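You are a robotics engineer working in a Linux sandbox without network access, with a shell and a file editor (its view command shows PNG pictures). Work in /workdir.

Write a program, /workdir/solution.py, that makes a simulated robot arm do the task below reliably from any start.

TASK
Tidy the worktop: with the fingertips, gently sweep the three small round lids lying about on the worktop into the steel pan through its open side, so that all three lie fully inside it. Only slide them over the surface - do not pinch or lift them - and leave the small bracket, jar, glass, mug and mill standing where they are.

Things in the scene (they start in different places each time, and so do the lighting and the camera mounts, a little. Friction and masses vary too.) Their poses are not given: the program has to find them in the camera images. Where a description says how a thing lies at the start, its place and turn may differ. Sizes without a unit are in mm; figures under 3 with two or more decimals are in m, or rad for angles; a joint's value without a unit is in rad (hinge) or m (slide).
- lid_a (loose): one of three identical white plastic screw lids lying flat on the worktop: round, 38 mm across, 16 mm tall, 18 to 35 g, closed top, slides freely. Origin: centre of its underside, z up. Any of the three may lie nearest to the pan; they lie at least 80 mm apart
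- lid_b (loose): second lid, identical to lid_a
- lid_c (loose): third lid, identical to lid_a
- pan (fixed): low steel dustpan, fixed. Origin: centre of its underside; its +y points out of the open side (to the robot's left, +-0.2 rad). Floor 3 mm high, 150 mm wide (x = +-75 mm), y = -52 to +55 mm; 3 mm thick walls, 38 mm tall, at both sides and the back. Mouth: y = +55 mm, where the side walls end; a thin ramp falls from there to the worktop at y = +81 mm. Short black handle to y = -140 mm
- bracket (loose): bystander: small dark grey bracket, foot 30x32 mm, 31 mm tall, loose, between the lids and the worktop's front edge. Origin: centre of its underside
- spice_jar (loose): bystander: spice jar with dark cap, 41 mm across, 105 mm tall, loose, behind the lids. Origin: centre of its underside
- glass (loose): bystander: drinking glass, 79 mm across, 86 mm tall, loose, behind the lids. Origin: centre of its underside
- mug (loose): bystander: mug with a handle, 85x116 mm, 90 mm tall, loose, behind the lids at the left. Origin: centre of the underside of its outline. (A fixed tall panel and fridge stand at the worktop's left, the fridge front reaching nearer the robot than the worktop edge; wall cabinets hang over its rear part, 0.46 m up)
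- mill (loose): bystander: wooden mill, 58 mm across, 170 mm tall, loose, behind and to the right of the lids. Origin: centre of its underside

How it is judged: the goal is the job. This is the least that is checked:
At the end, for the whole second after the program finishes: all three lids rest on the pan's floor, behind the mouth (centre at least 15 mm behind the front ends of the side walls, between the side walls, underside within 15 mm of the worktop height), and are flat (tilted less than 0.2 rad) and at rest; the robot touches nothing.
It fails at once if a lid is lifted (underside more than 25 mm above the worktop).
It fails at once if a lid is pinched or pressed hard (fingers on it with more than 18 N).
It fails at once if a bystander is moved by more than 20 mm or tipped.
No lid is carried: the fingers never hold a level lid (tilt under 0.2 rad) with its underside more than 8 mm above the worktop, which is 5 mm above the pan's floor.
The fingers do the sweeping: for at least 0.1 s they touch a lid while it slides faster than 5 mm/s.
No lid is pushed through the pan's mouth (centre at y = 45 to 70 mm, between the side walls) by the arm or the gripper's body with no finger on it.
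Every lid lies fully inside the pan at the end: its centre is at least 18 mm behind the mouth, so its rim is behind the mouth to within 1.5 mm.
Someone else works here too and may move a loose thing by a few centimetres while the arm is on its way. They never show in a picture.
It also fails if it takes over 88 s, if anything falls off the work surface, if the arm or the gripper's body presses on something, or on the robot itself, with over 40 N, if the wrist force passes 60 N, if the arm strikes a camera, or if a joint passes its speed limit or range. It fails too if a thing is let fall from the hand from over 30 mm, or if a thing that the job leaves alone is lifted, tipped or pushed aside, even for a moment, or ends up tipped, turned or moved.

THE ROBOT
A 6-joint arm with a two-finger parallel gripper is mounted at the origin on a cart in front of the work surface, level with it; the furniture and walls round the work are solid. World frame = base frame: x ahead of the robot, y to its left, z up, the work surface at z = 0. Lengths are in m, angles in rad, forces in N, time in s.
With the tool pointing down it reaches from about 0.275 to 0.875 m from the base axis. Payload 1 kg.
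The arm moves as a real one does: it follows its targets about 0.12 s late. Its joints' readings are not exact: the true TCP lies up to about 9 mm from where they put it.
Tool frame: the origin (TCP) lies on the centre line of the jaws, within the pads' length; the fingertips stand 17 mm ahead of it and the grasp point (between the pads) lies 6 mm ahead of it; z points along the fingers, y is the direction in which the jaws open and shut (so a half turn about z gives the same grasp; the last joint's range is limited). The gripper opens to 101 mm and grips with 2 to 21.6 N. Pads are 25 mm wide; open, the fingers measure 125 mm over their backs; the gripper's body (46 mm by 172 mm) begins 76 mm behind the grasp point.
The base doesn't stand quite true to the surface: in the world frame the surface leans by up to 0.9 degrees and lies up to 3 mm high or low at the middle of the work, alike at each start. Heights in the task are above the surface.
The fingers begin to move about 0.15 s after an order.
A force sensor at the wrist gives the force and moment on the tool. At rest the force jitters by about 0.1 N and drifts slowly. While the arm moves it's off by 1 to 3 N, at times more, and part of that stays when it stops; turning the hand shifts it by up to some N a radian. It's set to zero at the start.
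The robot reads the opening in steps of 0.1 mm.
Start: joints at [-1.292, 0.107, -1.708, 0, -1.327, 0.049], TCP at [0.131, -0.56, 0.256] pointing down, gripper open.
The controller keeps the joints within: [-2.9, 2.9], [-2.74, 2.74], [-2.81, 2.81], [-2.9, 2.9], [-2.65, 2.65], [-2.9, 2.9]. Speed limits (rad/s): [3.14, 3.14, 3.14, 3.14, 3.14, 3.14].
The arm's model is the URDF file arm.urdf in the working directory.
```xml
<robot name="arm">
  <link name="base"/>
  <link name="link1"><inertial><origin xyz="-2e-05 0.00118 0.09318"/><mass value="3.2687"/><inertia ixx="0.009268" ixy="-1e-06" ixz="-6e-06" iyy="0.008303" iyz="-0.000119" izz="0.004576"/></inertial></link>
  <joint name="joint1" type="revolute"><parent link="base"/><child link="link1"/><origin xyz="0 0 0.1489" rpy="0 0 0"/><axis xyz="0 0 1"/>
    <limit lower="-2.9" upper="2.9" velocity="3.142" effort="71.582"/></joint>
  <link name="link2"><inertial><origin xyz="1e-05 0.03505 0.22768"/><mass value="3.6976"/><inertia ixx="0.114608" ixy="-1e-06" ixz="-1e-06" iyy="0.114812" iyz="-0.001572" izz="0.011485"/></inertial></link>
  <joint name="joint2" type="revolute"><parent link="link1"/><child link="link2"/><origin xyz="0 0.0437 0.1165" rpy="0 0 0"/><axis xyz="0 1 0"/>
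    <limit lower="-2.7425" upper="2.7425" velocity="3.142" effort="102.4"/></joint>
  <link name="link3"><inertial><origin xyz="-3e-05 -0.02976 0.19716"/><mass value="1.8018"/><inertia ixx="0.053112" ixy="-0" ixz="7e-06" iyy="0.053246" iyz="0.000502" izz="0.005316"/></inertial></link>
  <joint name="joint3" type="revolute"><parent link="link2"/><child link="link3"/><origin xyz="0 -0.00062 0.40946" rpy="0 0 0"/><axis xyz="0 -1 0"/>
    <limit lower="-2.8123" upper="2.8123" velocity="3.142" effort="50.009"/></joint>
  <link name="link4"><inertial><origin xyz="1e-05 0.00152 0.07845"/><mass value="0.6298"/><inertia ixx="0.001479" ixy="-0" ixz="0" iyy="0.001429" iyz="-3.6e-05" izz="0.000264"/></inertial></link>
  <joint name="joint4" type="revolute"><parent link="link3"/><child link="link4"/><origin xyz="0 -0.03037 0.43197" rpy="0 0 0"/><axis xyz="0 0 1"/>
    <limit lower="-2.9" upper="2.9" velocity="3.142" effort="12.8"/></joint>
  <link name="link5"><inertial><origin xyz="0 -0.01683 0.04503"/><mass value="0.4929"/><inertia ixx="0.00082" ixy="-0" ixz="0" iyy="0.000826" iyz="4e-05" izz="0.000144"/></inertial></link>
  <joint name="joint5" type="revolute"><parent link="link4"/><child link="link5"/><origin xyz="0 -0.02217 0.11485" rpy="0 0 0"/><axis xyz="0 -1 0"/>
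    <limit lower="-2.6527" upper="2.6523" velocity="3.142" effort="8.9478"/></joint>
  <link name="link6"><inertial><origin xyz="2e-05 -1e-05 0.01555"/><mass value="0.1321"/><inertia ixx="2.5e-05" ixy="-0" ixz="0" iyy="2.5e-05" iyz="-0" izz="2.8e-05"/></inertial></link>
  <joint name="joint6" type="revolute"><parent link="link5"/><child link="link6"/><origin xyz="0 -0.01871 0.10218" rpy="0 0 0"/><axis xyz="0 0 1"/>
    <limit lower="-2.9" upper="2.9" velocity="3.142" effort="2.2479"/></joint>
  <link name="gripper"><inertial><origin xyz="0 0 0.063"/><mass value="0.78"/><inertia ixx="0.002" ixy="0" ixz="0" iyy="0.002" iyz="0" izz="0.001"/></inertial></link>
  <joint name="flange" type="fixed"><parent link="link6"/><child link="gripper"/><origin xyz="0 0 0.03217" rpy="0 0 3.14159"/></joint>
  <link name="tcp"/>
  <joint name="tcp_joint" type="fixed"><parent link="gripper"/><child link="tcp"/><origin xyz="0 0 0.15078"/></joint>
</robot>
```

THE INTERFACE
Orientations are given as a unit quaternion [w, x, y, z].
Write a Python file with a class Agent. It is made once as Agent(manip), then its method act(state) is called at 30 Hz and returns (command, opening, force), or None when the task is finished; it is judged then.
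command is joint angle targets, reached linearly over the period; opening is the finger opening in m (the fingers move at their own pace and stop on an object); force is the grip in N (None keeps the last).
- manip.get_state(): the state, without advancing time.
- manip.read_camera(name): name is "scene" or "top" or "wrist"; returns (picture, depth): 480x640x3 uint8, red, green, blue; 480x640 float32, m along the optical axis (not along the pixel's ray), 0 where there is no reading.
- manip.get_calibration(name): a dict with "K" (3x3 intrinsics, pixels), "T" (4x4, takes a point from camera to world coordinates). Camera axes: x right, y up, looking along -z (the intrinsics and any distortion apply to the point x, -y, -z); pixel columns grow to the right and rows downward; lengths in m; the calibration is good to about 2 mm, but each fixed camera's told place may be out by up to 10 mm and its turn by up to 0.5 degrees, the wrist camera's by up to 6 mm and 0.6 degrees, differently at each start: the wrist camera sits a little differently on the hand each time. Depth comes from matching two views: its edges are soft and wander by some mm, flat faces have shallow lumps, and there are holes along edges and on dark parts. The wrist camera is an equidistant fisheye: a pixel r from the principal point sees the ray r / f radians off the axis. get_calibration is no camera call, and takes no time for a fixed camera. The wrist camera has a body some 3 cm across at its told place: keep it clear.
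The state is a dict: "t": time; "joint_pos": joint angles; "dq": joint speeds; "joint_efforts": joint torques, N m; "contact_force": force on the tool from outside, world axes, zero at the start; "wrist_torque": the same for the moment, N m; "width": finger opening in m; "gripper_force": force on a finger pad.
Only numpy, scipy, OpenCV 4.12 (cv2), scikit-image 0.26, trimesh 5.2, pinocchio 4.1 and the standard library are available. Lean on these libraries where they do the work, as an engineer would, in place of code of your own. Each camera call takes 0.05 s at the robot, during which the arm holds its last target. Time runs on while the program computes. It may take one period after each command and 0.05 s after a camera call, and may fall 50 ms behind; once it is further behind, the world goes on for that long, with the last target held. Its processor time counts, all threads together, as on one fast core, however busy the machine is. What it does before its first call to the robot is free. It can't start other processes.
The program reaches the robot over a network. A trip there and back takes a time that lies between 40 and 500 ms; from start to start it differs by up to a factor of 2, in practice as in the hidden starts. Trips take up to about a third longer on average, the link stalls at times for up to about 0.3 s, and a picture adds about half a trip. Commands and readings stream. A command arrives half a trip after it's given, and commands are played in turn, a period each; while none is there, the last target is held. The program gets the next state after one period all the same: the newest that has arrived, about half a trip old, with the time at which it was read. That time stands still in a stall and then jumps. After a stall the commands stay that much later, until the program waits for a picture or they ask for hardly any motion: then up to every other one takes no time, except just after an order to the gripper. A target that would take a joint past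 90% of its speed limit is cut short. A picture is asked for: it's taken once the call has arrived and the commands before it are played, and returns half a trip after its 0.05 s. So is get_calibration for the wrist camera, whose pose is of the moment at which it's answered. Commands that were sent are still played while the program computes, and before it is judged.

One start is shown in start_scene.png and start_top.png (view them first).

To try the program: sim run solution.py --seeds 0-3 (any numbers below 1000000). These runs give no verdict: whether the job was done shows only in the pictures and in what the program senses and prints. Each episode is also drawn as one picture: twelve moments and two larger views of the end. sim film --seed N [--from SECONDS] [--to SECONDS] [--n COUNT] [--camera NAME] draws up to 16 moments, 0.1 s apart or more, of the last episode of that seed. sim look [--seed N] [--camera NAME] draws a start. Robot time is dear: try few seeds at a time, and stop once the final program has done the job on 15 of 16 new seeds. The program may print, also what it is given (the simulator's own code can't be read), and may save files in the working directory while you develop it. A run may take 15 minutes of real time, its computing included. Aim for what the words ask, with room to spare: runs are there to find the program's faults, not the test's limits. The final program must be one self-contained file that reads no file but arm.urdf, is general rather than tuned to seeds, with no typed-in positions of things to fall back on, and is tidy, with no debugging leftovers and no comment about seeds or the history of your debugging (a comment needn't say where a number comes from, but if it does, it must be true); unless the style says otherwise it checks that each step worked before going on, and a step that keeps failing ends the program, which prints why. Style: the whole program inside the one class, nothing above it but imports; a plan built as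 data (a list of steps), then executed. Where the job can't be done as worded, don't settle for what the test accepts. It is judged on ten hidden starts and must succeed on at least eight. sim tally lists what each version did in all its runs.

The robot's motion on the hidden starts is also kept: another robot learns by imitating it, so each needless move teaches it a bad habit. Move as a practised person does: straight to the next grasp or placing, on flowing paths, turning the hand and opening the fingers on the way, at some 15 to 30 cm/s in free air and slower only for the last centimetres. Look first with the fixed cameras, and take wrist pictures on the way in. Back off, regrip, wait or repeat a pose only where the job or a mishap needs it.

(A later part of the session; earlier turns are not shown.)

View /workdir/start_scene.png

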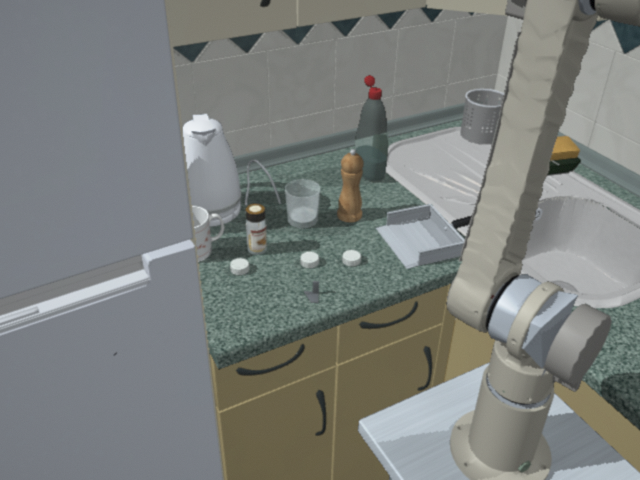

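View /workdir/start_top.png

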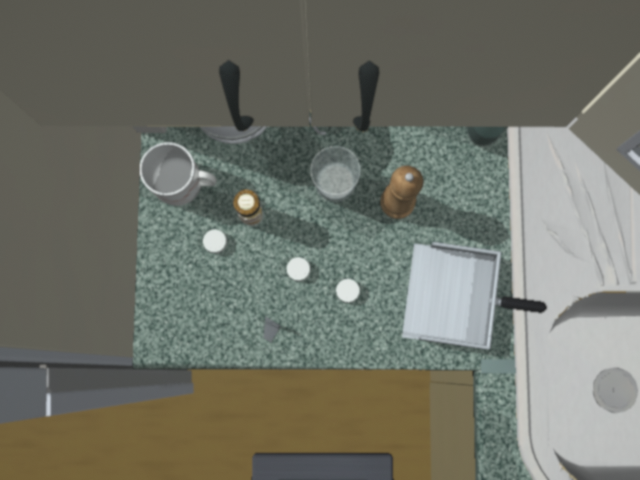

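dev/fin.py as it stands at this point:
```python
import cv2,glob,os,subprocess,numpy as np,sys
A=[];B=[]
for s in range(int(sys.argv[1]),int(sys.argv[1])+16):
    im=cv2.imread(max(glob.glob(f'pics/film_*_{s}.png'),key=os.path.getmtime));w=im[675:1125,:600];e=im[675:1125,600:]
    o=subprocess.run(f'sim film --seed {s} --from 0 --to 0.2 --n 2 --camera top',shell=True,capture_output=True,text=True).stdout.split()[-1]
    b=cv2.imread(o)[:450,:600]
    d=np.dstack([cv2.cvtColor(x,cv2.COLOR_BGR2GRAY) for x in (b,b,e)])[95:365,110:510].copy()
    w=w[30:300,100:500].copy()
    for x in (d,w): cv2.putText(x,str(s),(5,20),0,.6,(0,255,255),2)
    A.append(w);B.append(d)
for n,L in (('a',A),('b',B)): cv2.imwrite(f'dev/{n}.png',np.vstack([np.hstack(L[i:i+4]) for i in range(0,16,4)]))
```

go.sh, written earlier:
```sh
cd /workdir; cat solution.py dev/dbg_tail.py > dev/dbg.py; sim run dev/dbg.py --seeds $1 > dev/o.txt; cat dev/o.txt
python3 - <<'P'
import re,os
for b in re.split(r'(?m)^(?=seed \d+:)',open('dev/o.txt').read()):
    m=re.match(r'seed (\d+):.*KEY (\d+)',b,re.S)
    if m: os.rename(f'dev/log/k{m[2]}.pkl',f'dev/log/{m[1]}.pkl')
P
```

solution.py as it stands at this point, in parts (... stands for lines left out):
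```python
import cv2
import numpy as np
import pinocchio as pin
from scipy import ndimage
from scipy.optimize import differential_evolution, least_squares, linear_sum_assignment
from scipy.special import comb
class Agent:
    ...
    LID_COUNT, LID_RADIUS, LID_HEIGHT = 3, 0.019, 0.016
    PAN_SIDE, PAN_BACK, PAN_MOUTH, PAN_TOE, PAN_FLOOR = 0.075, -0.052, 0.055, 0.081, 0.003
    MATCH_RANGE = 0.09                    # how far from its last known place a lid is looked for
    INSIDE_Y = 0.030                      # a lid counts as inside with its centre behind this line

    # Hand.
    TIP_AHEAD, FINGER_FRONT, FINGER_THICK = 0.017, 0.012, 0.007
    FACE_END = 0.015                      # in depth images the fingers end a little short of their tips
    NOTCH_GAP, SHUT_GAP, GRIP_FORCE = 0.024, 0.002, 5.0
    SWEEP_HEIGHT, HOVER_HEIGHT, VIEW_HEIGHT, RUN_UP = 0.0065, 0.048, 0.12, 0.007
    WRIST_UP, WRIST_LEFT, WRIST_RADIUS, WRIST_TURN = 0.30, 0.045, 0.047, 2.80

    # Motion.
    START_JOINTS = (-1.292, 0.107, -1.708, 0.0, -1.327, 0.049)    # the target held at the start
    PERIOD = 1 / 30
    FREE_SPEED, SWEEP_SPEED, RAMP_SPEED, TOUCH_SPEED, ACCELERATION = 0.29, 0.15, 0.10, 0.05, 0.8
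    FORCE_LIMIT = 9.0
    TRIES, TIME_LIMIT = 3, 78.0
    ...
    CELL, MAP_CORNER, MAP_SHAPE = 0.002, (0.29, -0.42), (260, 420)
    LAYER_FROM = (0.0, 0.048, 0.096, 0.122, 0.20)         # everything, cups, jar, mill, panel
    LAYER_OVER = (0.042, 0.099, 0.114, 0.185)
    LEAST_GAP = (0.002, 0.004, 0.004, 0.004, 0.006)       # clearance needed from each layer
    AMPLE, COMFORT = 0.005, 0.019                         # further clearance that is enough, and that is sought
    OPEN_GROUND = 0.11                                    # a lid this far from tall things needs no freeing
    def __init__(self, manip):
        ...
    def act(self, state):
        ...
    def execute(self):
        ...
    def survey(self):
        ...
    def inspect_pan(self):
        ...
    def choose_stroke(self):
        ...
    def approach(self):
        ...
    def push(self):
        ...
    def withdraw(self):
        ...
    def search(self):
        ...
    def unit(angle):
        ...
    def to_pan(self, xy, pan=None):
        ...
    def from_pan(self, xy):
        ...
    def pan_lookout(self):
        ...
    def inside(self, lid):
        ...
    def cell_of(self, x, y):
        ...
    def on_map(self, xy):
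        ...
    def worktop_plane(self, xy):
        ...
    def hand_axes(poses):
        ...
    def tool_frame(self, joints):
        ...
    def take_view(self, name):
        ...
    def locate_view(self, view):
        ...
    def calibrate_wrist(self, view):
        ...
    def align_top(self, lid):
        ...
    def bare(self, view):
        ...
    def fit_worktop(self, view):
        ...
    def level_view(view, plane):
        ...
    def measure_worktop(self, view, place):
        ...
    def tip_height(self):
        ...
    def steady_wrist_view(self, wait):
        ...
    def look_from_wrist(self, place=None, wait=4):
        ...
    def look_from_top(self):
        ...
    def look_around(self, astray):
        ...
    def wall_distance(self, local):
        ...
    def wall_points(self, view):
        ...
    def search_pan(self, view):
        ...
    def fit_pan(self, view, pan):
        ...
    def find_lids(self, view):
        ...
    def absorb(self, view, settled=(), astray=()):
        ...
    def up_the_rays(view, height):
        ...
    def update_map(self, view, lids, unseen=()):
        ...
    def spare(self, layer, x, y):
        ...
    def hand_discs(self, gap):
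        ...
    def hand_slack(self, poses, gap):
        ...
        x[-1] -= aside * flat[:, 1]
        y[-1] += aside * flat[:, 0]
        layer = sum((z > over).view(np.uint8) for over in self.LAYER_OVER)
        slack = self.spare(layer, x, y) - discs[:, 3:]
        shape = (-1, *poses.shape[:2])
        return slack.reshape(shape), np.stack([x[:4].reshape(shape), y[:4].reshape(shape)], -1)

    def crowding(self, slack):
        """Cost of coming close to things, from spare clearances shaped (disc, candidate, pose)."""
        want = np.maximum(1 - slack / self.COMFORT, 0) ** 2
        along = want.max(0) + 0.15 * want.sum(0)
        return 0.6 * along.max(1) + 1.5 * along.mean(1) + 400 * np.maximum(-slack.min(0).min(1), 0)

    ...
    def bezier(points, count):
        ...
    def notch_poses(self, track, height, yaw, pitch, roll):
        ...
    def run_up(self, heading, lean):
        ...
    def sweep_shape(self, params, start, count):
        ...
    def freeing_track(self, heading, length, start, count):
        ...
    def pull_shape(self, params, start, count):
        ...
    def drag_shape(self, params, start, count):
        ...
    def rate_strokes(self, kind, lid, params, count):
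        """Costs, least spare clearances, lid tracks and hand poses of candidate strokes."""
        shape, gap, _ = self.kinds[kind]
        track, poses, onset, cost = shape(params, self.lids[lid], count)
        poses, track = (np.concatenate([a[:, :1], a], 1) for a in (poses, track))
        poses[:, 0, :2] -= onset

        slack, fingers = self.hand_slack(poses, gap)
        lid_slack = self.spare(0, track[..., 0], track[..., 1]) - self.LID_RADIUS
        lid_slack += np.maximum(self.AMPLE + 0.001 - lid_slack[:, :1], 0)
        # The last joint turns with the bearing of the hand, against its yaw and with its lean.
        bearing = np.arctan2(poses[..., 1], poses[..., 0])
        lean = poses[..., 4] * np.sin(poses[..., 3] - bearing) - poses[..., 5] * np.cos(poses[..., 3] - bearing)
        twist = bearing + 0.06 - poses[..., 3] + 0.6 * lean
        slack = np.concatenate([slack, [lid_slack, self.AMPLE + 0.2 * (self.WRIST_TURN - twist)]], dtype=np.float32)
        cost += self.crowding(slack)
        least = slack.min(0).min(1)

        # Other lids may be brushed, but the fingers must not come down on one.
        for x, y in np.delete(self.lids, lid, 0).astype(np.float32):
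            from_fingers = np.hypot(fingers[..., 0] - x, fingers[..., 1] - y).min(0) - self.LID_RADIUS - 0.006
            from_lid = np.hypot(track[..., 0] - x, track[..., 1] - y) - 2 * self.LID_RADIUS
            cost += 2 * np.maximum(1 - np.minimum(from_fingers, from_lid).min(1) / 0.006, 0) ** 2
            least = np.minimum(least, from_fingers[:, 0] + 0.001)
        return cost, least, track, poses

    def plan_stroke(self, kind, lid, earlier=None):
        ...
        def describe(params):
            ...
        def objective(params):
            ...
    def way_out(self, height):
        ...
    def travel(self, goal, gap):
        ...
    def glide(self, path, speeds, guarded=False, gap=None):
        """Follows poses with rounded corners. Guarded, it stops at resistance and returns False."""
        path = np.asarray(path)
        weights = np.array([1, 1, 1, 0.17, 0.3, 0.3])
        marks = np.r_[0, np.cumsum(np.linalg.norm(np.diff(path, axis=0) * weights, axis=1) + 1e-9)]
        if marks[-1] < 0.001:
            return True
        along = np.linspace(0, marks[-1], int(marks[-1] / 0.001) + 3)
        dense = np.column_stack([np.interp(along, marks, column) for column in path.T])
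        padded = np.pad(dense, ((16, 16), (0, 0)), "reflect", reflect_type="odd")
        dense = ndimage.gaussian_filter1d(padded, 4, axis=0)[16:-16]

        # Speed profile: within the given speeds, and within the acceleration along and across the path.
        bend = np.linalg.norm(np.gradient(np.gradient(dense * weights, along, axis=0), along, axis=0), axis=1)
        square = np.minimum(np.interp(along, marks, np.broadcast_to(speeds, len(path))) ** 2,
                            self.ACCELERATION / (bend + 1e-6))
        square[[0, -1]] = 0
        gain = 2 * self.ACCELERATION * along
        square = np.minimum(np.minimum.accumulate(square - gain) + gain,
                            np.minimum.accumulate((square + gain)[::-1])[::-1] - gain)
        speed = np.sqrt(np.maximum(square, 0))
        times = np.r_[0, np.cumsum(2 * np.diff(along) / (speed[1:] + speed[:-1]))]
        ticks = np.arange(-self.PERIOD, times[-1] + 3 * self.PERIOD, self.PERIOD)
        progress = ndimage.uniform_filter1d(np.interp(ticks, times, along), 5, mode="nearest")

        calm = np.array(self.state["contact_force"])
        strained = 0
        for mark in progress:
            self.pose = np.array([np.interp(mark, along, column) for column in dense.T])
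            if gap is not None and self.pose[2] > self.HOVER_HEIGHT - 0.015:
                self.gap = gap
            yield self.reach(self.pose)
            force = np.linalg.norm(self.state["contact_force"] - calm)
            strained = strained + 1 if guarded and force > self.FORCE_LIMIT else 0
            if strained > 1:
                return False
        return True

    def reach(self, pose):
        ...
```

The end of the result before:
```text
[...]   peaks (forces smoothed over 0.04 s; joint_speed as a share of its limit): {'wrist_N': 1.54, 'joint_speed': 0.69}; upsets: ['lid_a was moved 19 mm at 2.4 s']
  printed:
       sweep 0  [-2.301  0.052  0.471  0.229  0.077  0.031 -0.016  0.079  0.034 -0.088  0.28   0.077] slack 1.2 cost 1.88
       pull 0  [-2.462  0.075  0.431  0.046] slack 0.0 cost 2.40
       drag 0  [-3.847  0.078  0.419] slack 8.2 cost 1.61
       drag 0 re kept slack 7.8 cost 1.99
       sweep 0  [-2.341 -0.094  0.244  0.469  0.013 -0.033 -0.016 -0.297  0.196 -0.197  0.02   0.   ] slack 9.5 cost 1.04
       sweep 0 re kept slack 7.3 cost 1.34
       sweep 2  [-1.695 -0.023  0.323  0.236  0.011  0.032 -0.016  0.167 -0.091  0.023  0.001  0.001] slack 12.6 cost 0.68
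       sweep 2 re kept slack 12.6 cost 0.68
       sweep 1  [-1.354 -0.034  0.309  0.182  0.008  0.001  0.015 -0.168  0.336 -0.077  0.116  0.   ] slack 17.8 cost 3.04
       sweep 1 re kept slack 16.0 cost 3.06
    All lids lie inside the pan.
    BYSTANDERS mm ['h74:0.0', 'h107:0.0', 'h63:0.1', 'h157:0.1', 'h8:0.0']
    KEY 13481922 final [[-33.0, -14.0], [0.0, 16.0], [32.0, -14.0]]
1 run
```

```bash
cd /workdir; python3 - <<'E'
import pickle,numpy as np
np.set_printoptions(precision=2,suppress=True)
for s in (1008,1015,1006,0,23,19,21,3):
    L,V=pickle.load(open(f'dev/log/{s}.pkl','rb'));q=np.array([l[1] for l in L]);d=abs(np.diff(q,axis=0))*30
    i=d.max(1).argmax();print(s,'cmd speed',d.max(0),'q5',q[:,4].min().round(2),q[:,4].max().round(2),'q6max',q[:,5].max().round(2),'at',L[i][2],q[i])
E
```

```text
1008 cmd speed [0.62 0.35 0.48 1.11 0.66 2.24] q5 -1.33 -0.57 q6max 2.88 at [ 0.58 -0.08  0.06 -2.06  0.    0.32] [-0.01  0.12 -2.09 -0.24 -0.67  2.22]
1015 cmd speed [0.61 0.33 0.43 1.09 0.8  1.2 ] q5 -1.33 -0.47 q6max 2.68 at [ 0.58  0.19  0.05 -1.63  0.02  0.33] [ 0.43  0.19 -2.04 -0.23 -0.61  2.23]
1006 cmd speed [0.61 0.32 0.43 0.36 0.54 1.52] q5 -1.33 -0.65 q6max 2.66 at [ 0.53 -0.11  0.05 -2.62  0.19  0.  ] [-0.22  0.14 -2.05  0.17 -0.82  2.3 ]
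0 cmd speed [0.61 0.46 0.43 0.51 0.76 1.78] q5 -1.33 -0.55 q6max 2.71 at [ 0.53  0.2   0.05 -1.74  0.01  0.18] [ 0.46  0.18 -2.03 -0.14 -0.79  2.29]
23 cmd speed [0.59 0.3  0.4  0.62 0.59 1.61] q5 -1.33 -0.63 q6max 2.65 at [ 0.59 -0.12  0.05 -2.51  0.16  0.  ] [-0.21  0.29 -1.86  0.15 -0.89  2.21]
19 cmd speed [0.59 0.33 0.46 0.5  0.72 1.18] q5 -1.33 -0.51 q6max 2.56 at [ 0.57  0.1   0.05 -2.33  0.31  0.  ] [ 0.12  0.16 -2.03  0.3  -0.72  2.24]
21 cmd speed [0.6  0.32 0.44 0.56 0.79 1.19] q5 -1.33 -0.51 q6max 2.54 at [ 0.59  0.08  0.05 -2.36  0.33  0.  ] [ 0.08  0.2  -1.98  0.32 -0.73  2.22]
3 cmd speed [0.6  0.29 0.41 0.44 0.27 1.58] q5 -1.33 -0.76 q6max 2.64 at [ 0.51 -0.13  0.1  -1.86  0.    0.  ] [-0.2   0.12 -1.97  0.   -1.05  1.66]
```

```bash
cd /workdir; grep -n -A4 "The last joint turns" solution.py; cat > dev/tw.py <<'E'
import sys,numpy as np
sys.path.insert(0,'.')
from solution import Agent
a=Agent(None);rng=np.random.default_rng(1);P=[];Q=[]
for i in range(1500):
    p=np.array([rng.uniform(.45,.62),rng.uniform(-.2,.24),.008,rng.uniform(-3,-.9),0,0.])
    if i%2: p[4]=rng.uniform(0,.45);p[5]=rng.uniform(0,.12)*(p[4]<.28)
    else: p[5]=rng.uniform(0,.5);p[3]=max(p[3],-2.43)
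    p0=np.array([.5,0,.05,-1.57,0,0]);a.joints=np.array([.06,.12,-2.08,0,-.93,1.63])
    for u in np.linspace(0,1,8): a.reach(p0+(p-p0)*u)
    P.append(p);Q.append(a.joints.copy())
P,Q=np.array(P),np.array(Q);k=(Q[:,5]>2.4)&(Q[:,5]<3.05)
b=np.arctan2(P[:,1],P[:,0]);d=P[:,3]-b
side=P[:,4]*np.sin(d)-P[:,5]*np.cos(d);out=P[:,4]*np.cos(d)+P[:,5]*np.sin(d)
def rep(n,t): print(n,np.percentile((Q[:,5]-t)[k],[0,5,50,95,100]).round(2))
rep('old',b+.06-P[:,3]+.6*side)
from scipy.optimize import least_squares
r=np.hypot(P[:,0],P[:,1])
f=lambda c:b+c[0]-P[:,3]+side*(c[1]+c[2]*out+c[3]*out**2)
c=least_squares(lambda c:(f(c)-Q[:,5])[k],[.06,.6,0,0]).x;print(c);rep('fit',f(c))
f=lambda c:b+c[0]-P[:,3]+side*(c[1]+c[2]*out)
c=least_squares(lambda c:(f(c)-Q[:,5])[k],[.06,.6,0]).x;print(c);rep('lin',f(c))
print('q5',Q[:,4].max(),Q[k,4].max())
E
python3 dev/tw.py
```

```text
721:        # The last joint turns with the bearing of the hand, against its yaw and with its lean.
722-        bearing = np.arctan2(poses[..., 1], poses[..., 0])
723-        lean = poses[..., 4] * np.sin(poses[..., 3] - bearing) - poses[..., 5] * np.cos(poses[..., 3] - bearing)
724-        twist = bearing + 0.06 - poses[..., 3] + 0.6 * lean
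725-        slack = np.concatenate([slack, [lid_slack, self.AMPLE + 0.2 * (self.WRIST_TURN - twist)]], dtype=np.float32)
old [-0.29 -0.12  0.09  0.51  0.73]
[ 0.07174193  1.286658   -1.0180429   9.23476247]
fit [-0.09 -0.04 -0.    0.05  0.11]
[ 0.076581    0.79710924 -5.58778707]
lin [-0.11 -0.05 -0.    0.05  0.13]
q5 -0.2526395756003312 -0.336407735849044
```

```bash
cd /workdir; python3 - <<'E'
s=open('solution.py').read()
def rep(a,b):
    global s
    assert s.count(a)==1,a
    s=s.replace(a,b)
i=s.index('        # The last joint turns');j=s.index('        cost += self.crowding(slack)')
s=s[:i]+'''        turn, bend = self.wrist_angles(poses)
        joint_slack = self.AMPLE + 0.2 * np.minimum(self.WRIST_TURN - turn, bend - self.WRIST_BEND)
        slack = np.concatenate([slack, [lid_slack, joint_slack]], dtype=np.float32)
'''+s[j:]
rep('''    def crowding(''','''    def wrist_angles(self, poses):
        """How far poses would turn the last joint, and how far they would bend the one before it."""
        flat = poses.reshape(-1, 6).astype(np.float32)
        forward, right, up = self.hand_axes(flat)
        x, y, z = flat.T[:3] + self.WRIST_UP * up
        radius, rise = np.hypot(x, y), z - self.SHOULDER_UP
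        span = np.hypot(radius, rise)
        corner = (span ** 2 + self.FOREARM ** 2 - self.UPPER_ARM ** 2) / (2 * span * self.FOREARM)
        slope = np.arctan2(radius, -rise) - np.arccos(np.clip(corner, -1, 1))
        bearing = np.arctan2(y, x) + self.ARM_ASIDE / radius
        forearm = np.array([np.sin(slope) * np.cos(bearing), np.sin(slope) * np.sin(bearing), -np.cos(slope)])
        turn = np.arctan2((forearm * forward).sum(0), (forearm * right).sum(0) * -1)
        bend = np.arccos(np.clip(-(forearm * up).sum(0), -1, 1))
        return (np.pi / 2 - turn).reshape(poses.shape[:-1]), bend.reshape(poses.shape[:-1])

    def crowding(''')
rep('np.arctan2((forearm * forward).sum(0), (forearm * right).sum(0) * -1)','np.pi / 2 - np.arctan2((forearm * forward).sum(0), -(forearm * right).sum(0))')
rep('(np.pi / 2 - turn).reshape','turn.reshape')
rep('''    WRIST_UP, WRIST_LEFT, WRIST_RADIUS, WRIST_TURN = 0.30, 0.045, 0.047, 2.80
''','''
    # Arm.
    SHOULDER_UP, UPPER_ARM, FOREARM, ARM_ASIDE = 0.265, 0.409, 0.547, 0.028
    WRIST_UP, WRIST_LEFT, WRIST_RADIUS = 0.30, 0.045, 0.047
    WRIST_TURN, WRIST_BEND = 2.78, 0.38   # most turn of the last joint, least bend of the one before
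''')
rep('[1, 1, 1, 0.17, 0.3, 0.3]','[1, 1, 1, 0.19, 0.4, 0.4]')
open('solution.py','w').write(s)
E
cat >> dev/tw.py <<'E'
t,bn=a.wrist_angles(P);rep('exact',t);print('bend err',np.percentile(-Q[:,4]-bn,[0,50,100]).round(2))
E
python3 dev/tw.py | tail -2; python3 dev/off.py | grep -E 'pull|drag|no clear|seen' | cut -c1-80; for s in 1008 23; do bash dev/go.sh $s | grep -v -E '^      t|drawn'; done; python3 - <<'E'
import pickle,numpy as np
for s in (1008,23):
    L,V=pickle.load(open(f'dev/log/{s}.pkl','rb'));q=np.array([l[1] for l in L]);print(s,(abs(np.diff(q,axis=0))*30).max().round(2),q[:,4].max().round(2),q[:,5].max().round(2))
E
```

```text
exact [0.   0.   0.   0.03 0.05]
bend err [-0.05  0.01  0.05]
    drag 2 slack 12.8 cost 0.99 t 0.32 [-3.031  0.075  0.225]
    drag 2 slack 10.2 cost 1.23 t 0.23 [-3.914  0.088  0.132]
    pull 2 slack 4.0 cost 1.40 t 0.22 [-2.952  0.061  0.256 -0.01 ]
seed 1008: ran (28.52 s, 1.08 s of it while the program computed)
  peaks (forces smoothed over 0.04 s; joint_speed as a share of its limit): {'wrist_N': 1.71, 'joint_speed': 0.56}; upsets: ['lid_a was moved 19 mm at 2.4 s']
  printed:
       sweep 0  [-2.264  0.069  0.276  0.168  0.22   0.033 -0.016  0.026  0.114 -0.12   0.279  0.076] slack 1.2 cost 1.91
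       pull 0  [-2.878  0.066  0.358 -0.034] slack 0.0 cost 2.05
       drag 0  [-3.72   0.074  0.388] slack 5.8 cost 1.71
       drag 0 re [-3.672  0.073  0.391] slack 4.8 cost 1.82
       sweep 0  [-2.445 -0.048  0.229  0.302  0.006 -0.034 -0.016 -0.138 -0.041 -0.239  0.005  0.001] slack 9.4 cost 0.81
       sweep 0 re kept slack 10.2 cost 0.85
       sweep 2  [-1.542  0.036  0.184  0.287  0.012  0.033 -0.015  0.042  0.224 -0.054  0.002  0.001] slack 14.3 cost 0.69
       sweep 2 re kept slack 14.3 cost 0.68
       sweep 1  [-1.4   -0.068  0.289  0.188 -0.013 -0.001  0.015 -0.15   0.147 -0.032  0.121  0.   ] slack 17.0 cost 3.07
       sweep 1 re kept slack 18.0 cost 3.06
    All lids lie inside the pan.
    BYSTANDERS mm ['h74:0.1', 'h107:0.1', 'h63:0.1', 'h157:0.1', 'h8:0.0']
    KEY 13481922 final [[-34.0, -14.0], [-1.0, 16.0], [32.0, -13.0]]
1 run
seed 23: ran (28.37 s, 1.47 s of it while the program computed)
  peaks (forces smoothed over 0.04 s; joint_speed as a share of its limit): {'wrist_N': 1.44, 'joint_speed': 0.47}; upsets: ['lid_a was moved 27 mm at 4.2 s']
  printed:
       sweep 2  [-2.673 -0.103  0.247  0.294  0.01  -0.034 -0.016 -0.256 -0.013 -0.049  0.279  0.004] slack 0.0 cost 1.53
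       pull 2  [-3.003  0.063  0.299  0.002] slack 2.0 cost 1.67
       drag 2  [-2.361  0.07   0.497] slack 1.8 cost 4.44
       sweep 0  [-2.191 -0.049  0.187  0.187 -0.03  -0.033 -0.016 -0.11  -0.086 -0.036  0.004  0.001] slack 12.4 cost 0.43
       sweep 0 re kept slack 8.6 cost 0.57
       sweep 2  [-2.858  0.12   0.375  0.202  0.152  0.027 -0.016 -0.077 -0.413  0.021  0.279  0.001] slack 0.0 cost 1.94
       pull 2  [-3.007  0.063  0.303  0.019] slack 2.0 cost 1.68
       drag 2  [-2.408  0.072  0.486] slack 0.2 cost 4.12
       sweep 1  [-1.75   0.146  0.318  0.116  0.083  0.034 -0.015  0.117  0.012  0.039  0.006  0.001] slack 12.6 cost 1.51
       sweep 1 re kept slack 13.0 cost 1.50
       sweep 2  [-2.621 -0.008  0.428  0.229 -0.042 -0.001  0.014 -0.304 -0.11  -0.115  0.273  0.003] slack 2.0 cost 2.79
       pull 2  [-2.968  0.06   0.26   0.006] slack 4.0 cost 1.41
       drag 2  [-2.425  0.071  0.48 ] slack 1.8 cost 3.72
       pull 2 re [-3.001  0.063  0.279  0.018] slack 2.4 cost 1.61
       sweep 2  [-1.57   0.043  0.176  0.14  -0.012 -0.001  0.016 -0.002 -0.001  0.151  0.001  0.   ] slack 19.0 cost 1.11
       sweep 2 re kept slack 13.0 cost 1.22
    All lids lie inside the pan.
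    BYSTANDERS mm ['h104:0.0', 'h64:0.4', 'h157:0.2', 'h7:0.1']
    KEY 13616879 final [[-34.0, -15.0], [32.0, -15.0], [-2.0, 17.0]]
1 run
1008 1.82 -0.52 2.68
23 1.51 -0.6 2.74
```

```bash
cd /workdir; sim run solution.py --seeds 2000-2007 | grep -v -E 'printed|drawn'; sim run solution.py --seeds 2008-2015 | grep -v -E 'printed|drawn'; python3 dev/fin.py 2000
python3 - <<'E'
import cv2,subprocess,numpy as np
o=subprocess.run('sim film --seed 23 --from 0 --to 28 --n 2 --camera top',shell=True,capture_output=True,text=True).stdout.split()[-1]
im=cv2.cvtColor(cv2.imread(o),cv2.COLOR_BGR2GRAY);b,e=im[:450,:600],im[:450,600:]
cv2.imwrite('dev/c.png',cv2.resize(np.dstack([b,b,e])[100:260,130:450],None,fx=4,fy=4,interpolation=0))
E
```

View /workdir/dev/a.png

View /workdir/dev/b.png

View /workdir/dev/c.png

```text
seed 2000: ran (22.41 s, 0.96 s of it while the program computed)
  peaks (forces smoothed over 0.04 s; joint_speed as a share of its limit): {'wrist_N': 2.69, 'joint_speed': 0.23}; upsets: ['lid_a was moved 18 mm at 2.4 s']
    All lids lie inside the pan.
seed 2001: ran (22.01 s, 0.92 s of it while the program computed)
  peaks (forces smoothed over 0.04 s; joint_speed as a share of its limit): {'wrist_N': 2.0, 'joint_speed': 0.37}
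    All lids lie inside the pan.
seed 2002: ran (23.07 s, 0.97 s of it while the program computed)
  peaks (forces smoothed over 0.04 s; joint_speed as a share of its limit): {'wrist_N': 1.59, 'joint_speed': 0.25}
    All lids lie inside the pan.
seed 2003: ran (27.97 s, 1.12 s of it while the program computed)
  peaks (forces smoothed over 0.04 s; joint_speed as a share of its limit): {'wrist_N': 2.63, 'joint_speed': 0.44}
    All lids lie inside the pan.
seed 2004: ran (23.35 s, 0.87 s of it while the program computed)
  peaks (forces smoothed over 0.04 s; joint_speed as a share of its limit): {'wrist_N': 3.0, 'joint_speed': 0.24}; upsets: ['lid_a was moved 35 mm at 4.4 s']
    All lids lie inside the pan.
seed 2005: ran (25.72 s, 1.12 s of it while the program computed)
  peaks (forces smoothed over 0.04 s; joint_speed as a share of its limit): {'wrist_N': 1.95, 'joint_speed': 0.42}; upsets: ['lid_a was moved 27 mm at 4.3 s']
    All lids lie inside the pan.
seed 2006: ran (24.45 s, 0.96 s of it while the program computed)
  peaks (forces smoothed over 0.04 s; joint_speed as a share of its limit): {'wrist_N': 2.58, 'joint_speed': 0.25}; upsets: ['lid_a was moved 24 mm at 2.3 s']
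    All lids lie inside the pan.
seed 2007: ran (21.49 s, 0.82 s of it while the program computed)
  peaks (forces smoothed over 0.04 s; joint_speed as a share of its limit): {'wrist_N': 2.73, 'joint_speed': 0.31}; upsets: ['lid_a was moved 34 mm at 2.0 s']
    All lids lie inside the pan.
8 run
seed 2008: ran (22.46 s, 0.79 s of it while the program computed)
  peaks (forces smoothed over 0.04 s; joint_speed as a share of its limit): {'wrist_N': 1.81, 'joint_speed': 0.26}
    All lids lie inside the pan.
seed 2009: ran (24.37 s, 0.82 s of it while the program computed)
  peaks (forces smoothed over 0.04 s; joint_speed as a share of its limit): {'wrist_N': 2.72, 'joint_speed': 0.46}; upsets: ['lid_a was moved 31 mm at 4.5 s']
    All lids lie inside the pan.
seed 2010: ran (23.69 s, 0.8 s of it while the program computed)
  peaks (forces smoothed over 0.04 s; joint_speed as a share of its limit): {'wrist_N': 3.05, 'joint_speed': 0.28}
    All lids lie inside the pan.
seed 2011: ran (25.57 s, 1.14 s of it while the program computed)
  peaks (forces smoothed over 0.04 s; joint_speed as a share of its limit): {'wrist_N': 2.74, 'joint_speed': 0.5}; upsets: ['lid_a was moved 30 mm at 4.3 s']
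    All lids lie inside the pan.
seed 2012: ran (22.21 s, 0.88 s of it while the program computed)
  peaks (forces smoothed over 0.04 s; joint_speed as a share of its limit): {'wrist_N': 0.97, 'joint_speed': 0.46}
    All lids lie inside the pan.
seed 2013: ran (24.77 s, 0.77 s of it while the program computed)
  peaks (forces smoothed over 0.04 s; joint_speed as a share of its limit): {'wrist_N': 3.2, 'joint_speed': 0.38}; upsets: ['lid_a was moved 24 mm at 4.5 s']
    All lids lie inside the pan.
seed 2014: ran (22.4 s, 0.82 s of it while the program computed)
  peaks (forces smoothed over 0.04 s; joint_speed as a share of its limit): {'wrist_N': 1.21, 'joint_speed': 0.29}; upsets: ['lid_a was moved 28 mm at 4.5 s']
    All lids lie inside the pan.
seed 2015: ran (23.07 s, 0.83 s of it while the program computed)
  peaks (forces smoothed over 0.04 s; joint_speed as a share of its limit): {'wrist_N': 1.38, 'joint_speed': 0.39}; upsets: ['lid_a was moved 31 mm at 2.7 s']
    All lids lie inside the pan.
8 run
```

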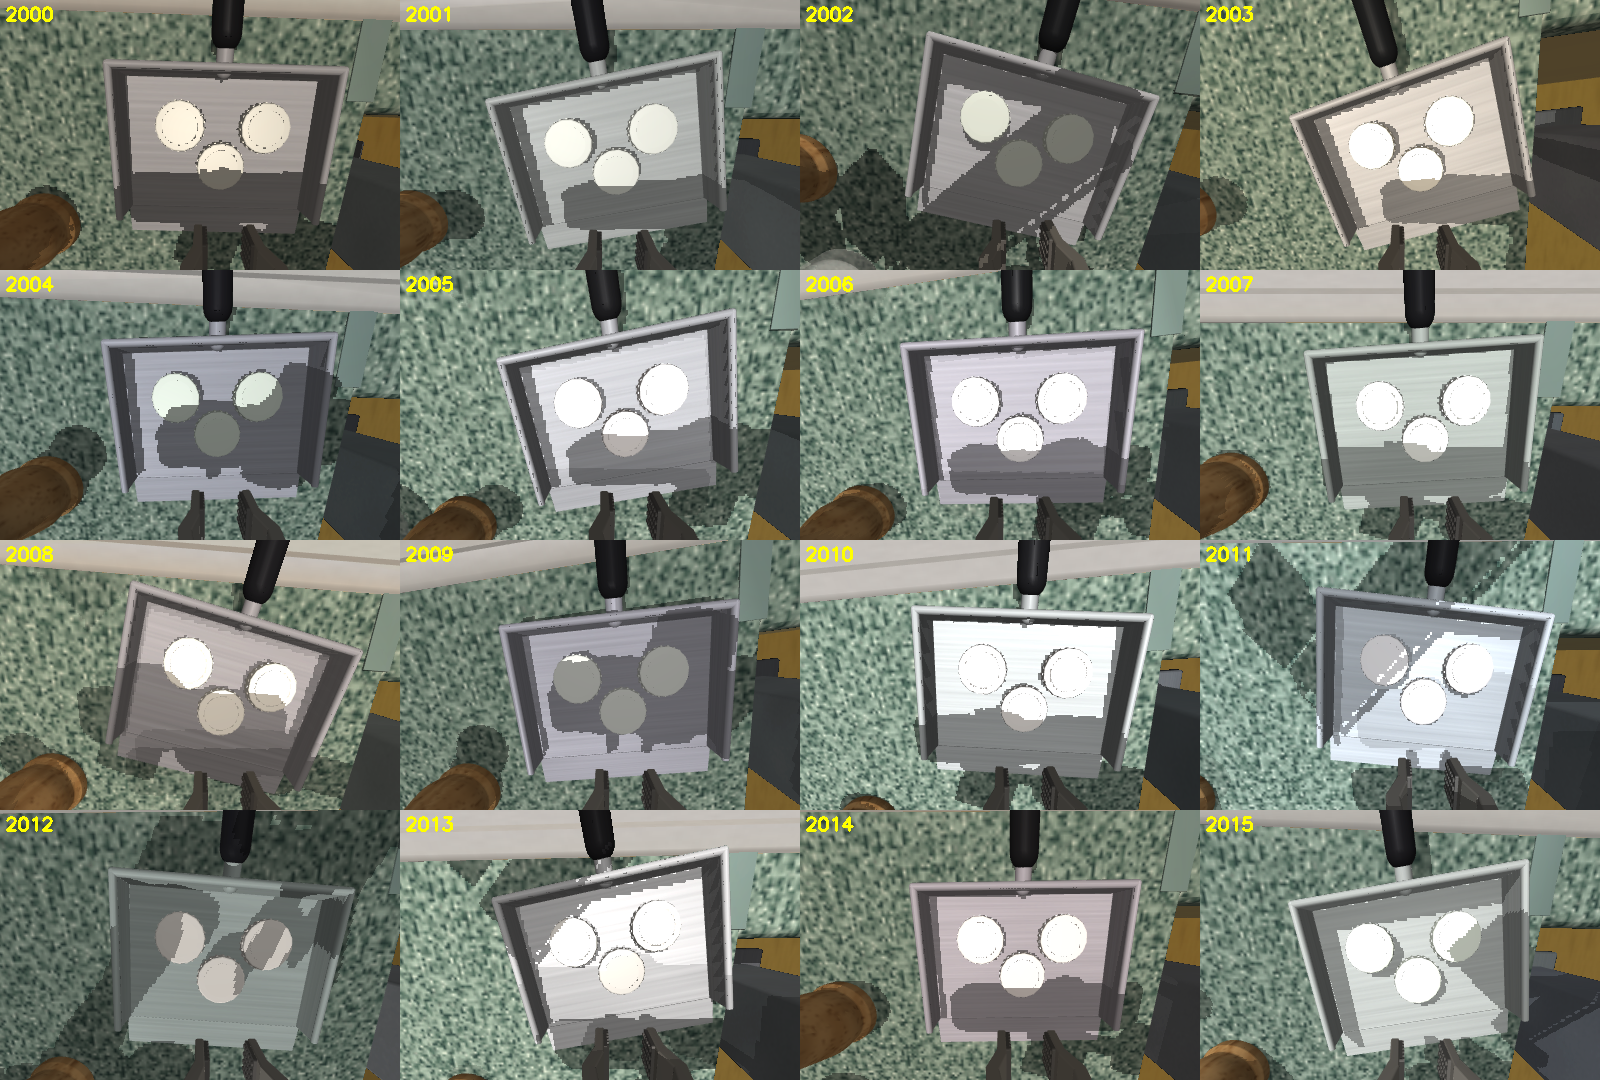

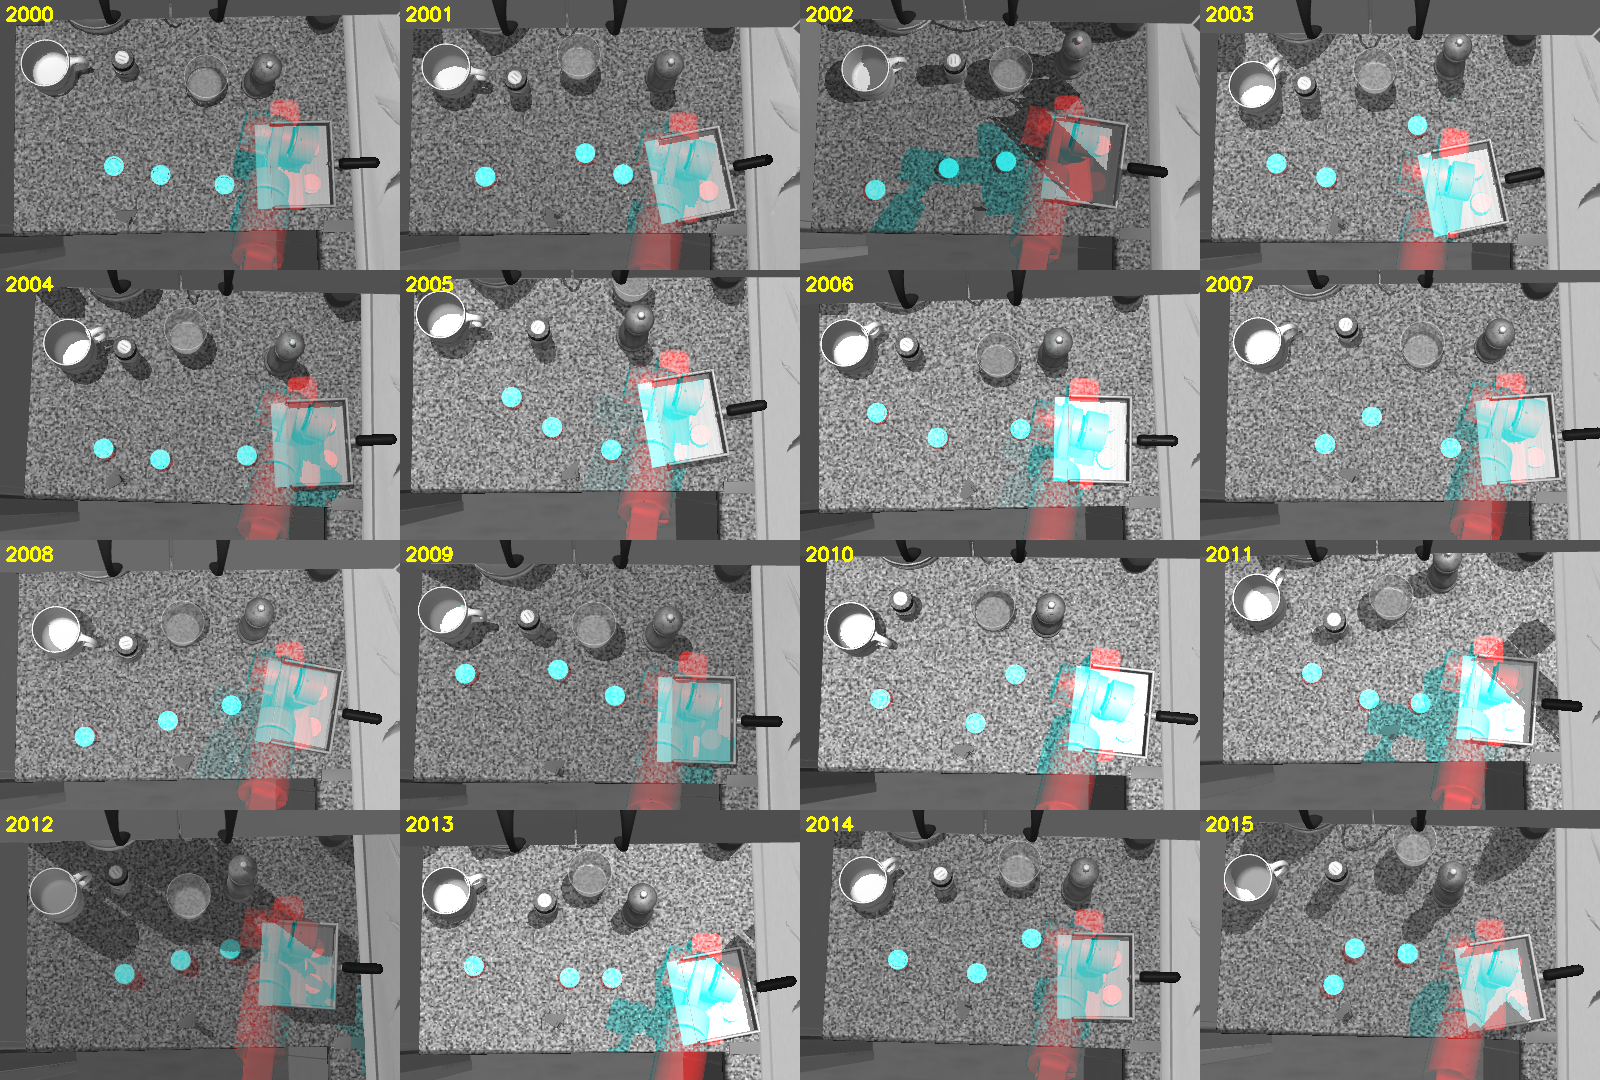

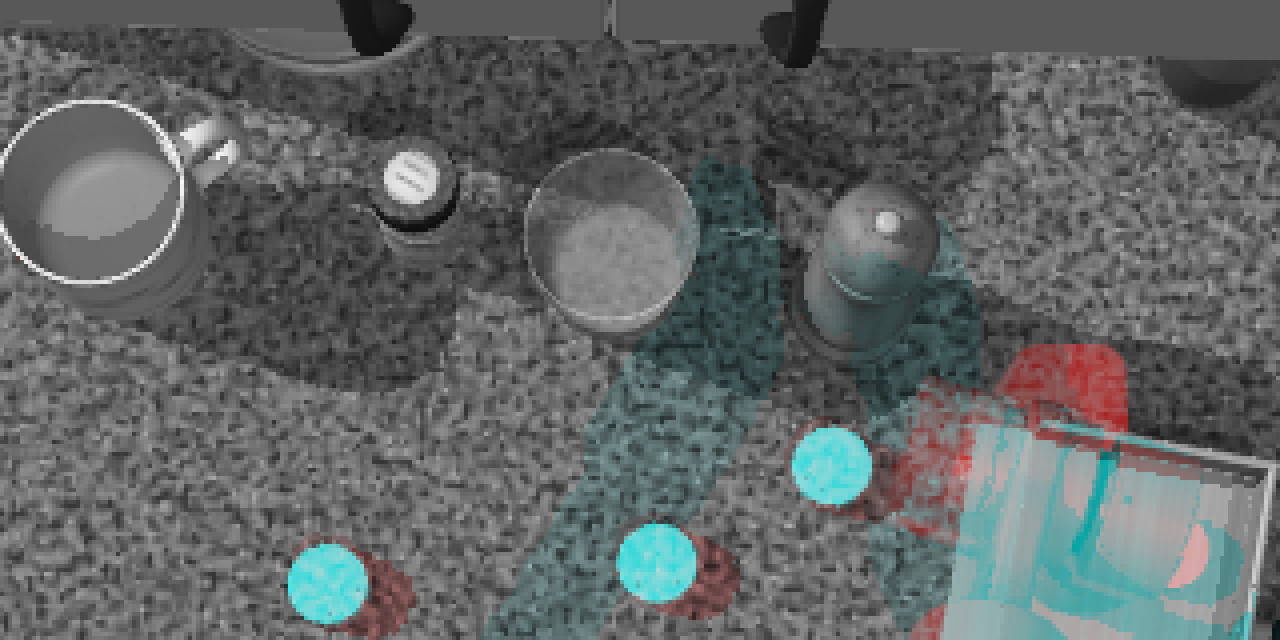

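```bash
cd /workdir; sim tally | tail -30; python3 - <<'E'
import ast,re
s=open('solution.py').read();t=ast.parse(s)
print([type(n).__name__ for n in t.body],len(s.splitlines()),max(map(len,s.splitlines())))
c=t.body[-1];names=[n.name for n in c.body if isinstance(n,ast.FunctionDef)]+[x.id for n in c.body if isinstance(n,ast.Assign) for x in ast.walk(n.targets[0]) if isinstance(x,ast.Name)]
print('unused',[n for n in names if not re.search(r'self\.'+n+r'\b',s)])
E
grep -n -i -E 'seed|debug|pickle|open\(|print' solution.py
```

```text
versions 1-4: 34 runs
version 5, dev/dbg.py: 2 runs, on seeds 12-13; peak wrist force 2 N, highest fall 0 mm, largest shift of a thing to be left alone 0 mm
version 6, dev/dbg.py: 2 runs, on seeds 12-13; peak wrist force 2 N, highest fall 0 mm, largest shift of a thing to be left alone 0 mm
version 7, dev/dbg.py: 4 runs, on seeds 0,19-20,23; peak wrist force 3 N, highest fall 0 mm, largest shift of a thing to be left alone 0 mm
version 8, dev/dbg.py: 4 runs, on seeds 19-21,23; peak wrist force 3 N, highest fall 0 mm, largest shift of a thing to be left alone 0 mm
version 9, dev/dbg.py: 3 runs, on seeds 1-2,23; peak wrist force 2 N, highest fall 0 mm, largest shift of a thing to be left alone 0 mm
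version 10, dev/dbg.py: 8 runs, on seeds 3-10; peak wrist force 4 N, highest fall 0 mm, largest shift of a thing to be left alone 0 mm
version 11, dev/fault.py: 2 runs, on seeds 14-15; peak wrist force 2 N, highest fall 0 mm, largest shift of a thing to be left alone 0 mm
version 12, solution.py: 16 runs, on seeds 1000-1015; peak wrist force 3 N, highest fall 0 mm, largest shift of a thing to be left alone 0 mm
version 13, dev/dbg.py: 1 runs, on seeds 1015; peak wrist force 3 N, highest fall 0 mm, largest shift of a thing to be left alone 0 mm
version 14, dev/dbg.py: 3 runs, on seeds 1006,1008,1015; peak wrist force 3 N, highest fall 0 mm, largest shift of a thing to be left alone 0 mm
version 15, dev/dbg.py: 2 runs, on seeds 23,1008; peak wrist force 2 N, highest fall 0 mm, largest shift of a thing to be left alone 0 mm
version 16, solution.py as it stands: 16 runs, on seeds 2000-2015; peak wrist force 3 N, highest fall 0 mm, largest shift of a thing to be left alone 0 mm
['Import', 'Import', 'Import', 'ImportFrom', 'ImportFrom', 'ImportFrom', 'ClassDef'] 857 115
unused ['__init__', 'act']
107:                print(f"Stopped at {action.__name__}: {why}.")
114:            print(f"{action.__name__}: {trouble}")
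118:        print("All lids lie inside the pan.")
```

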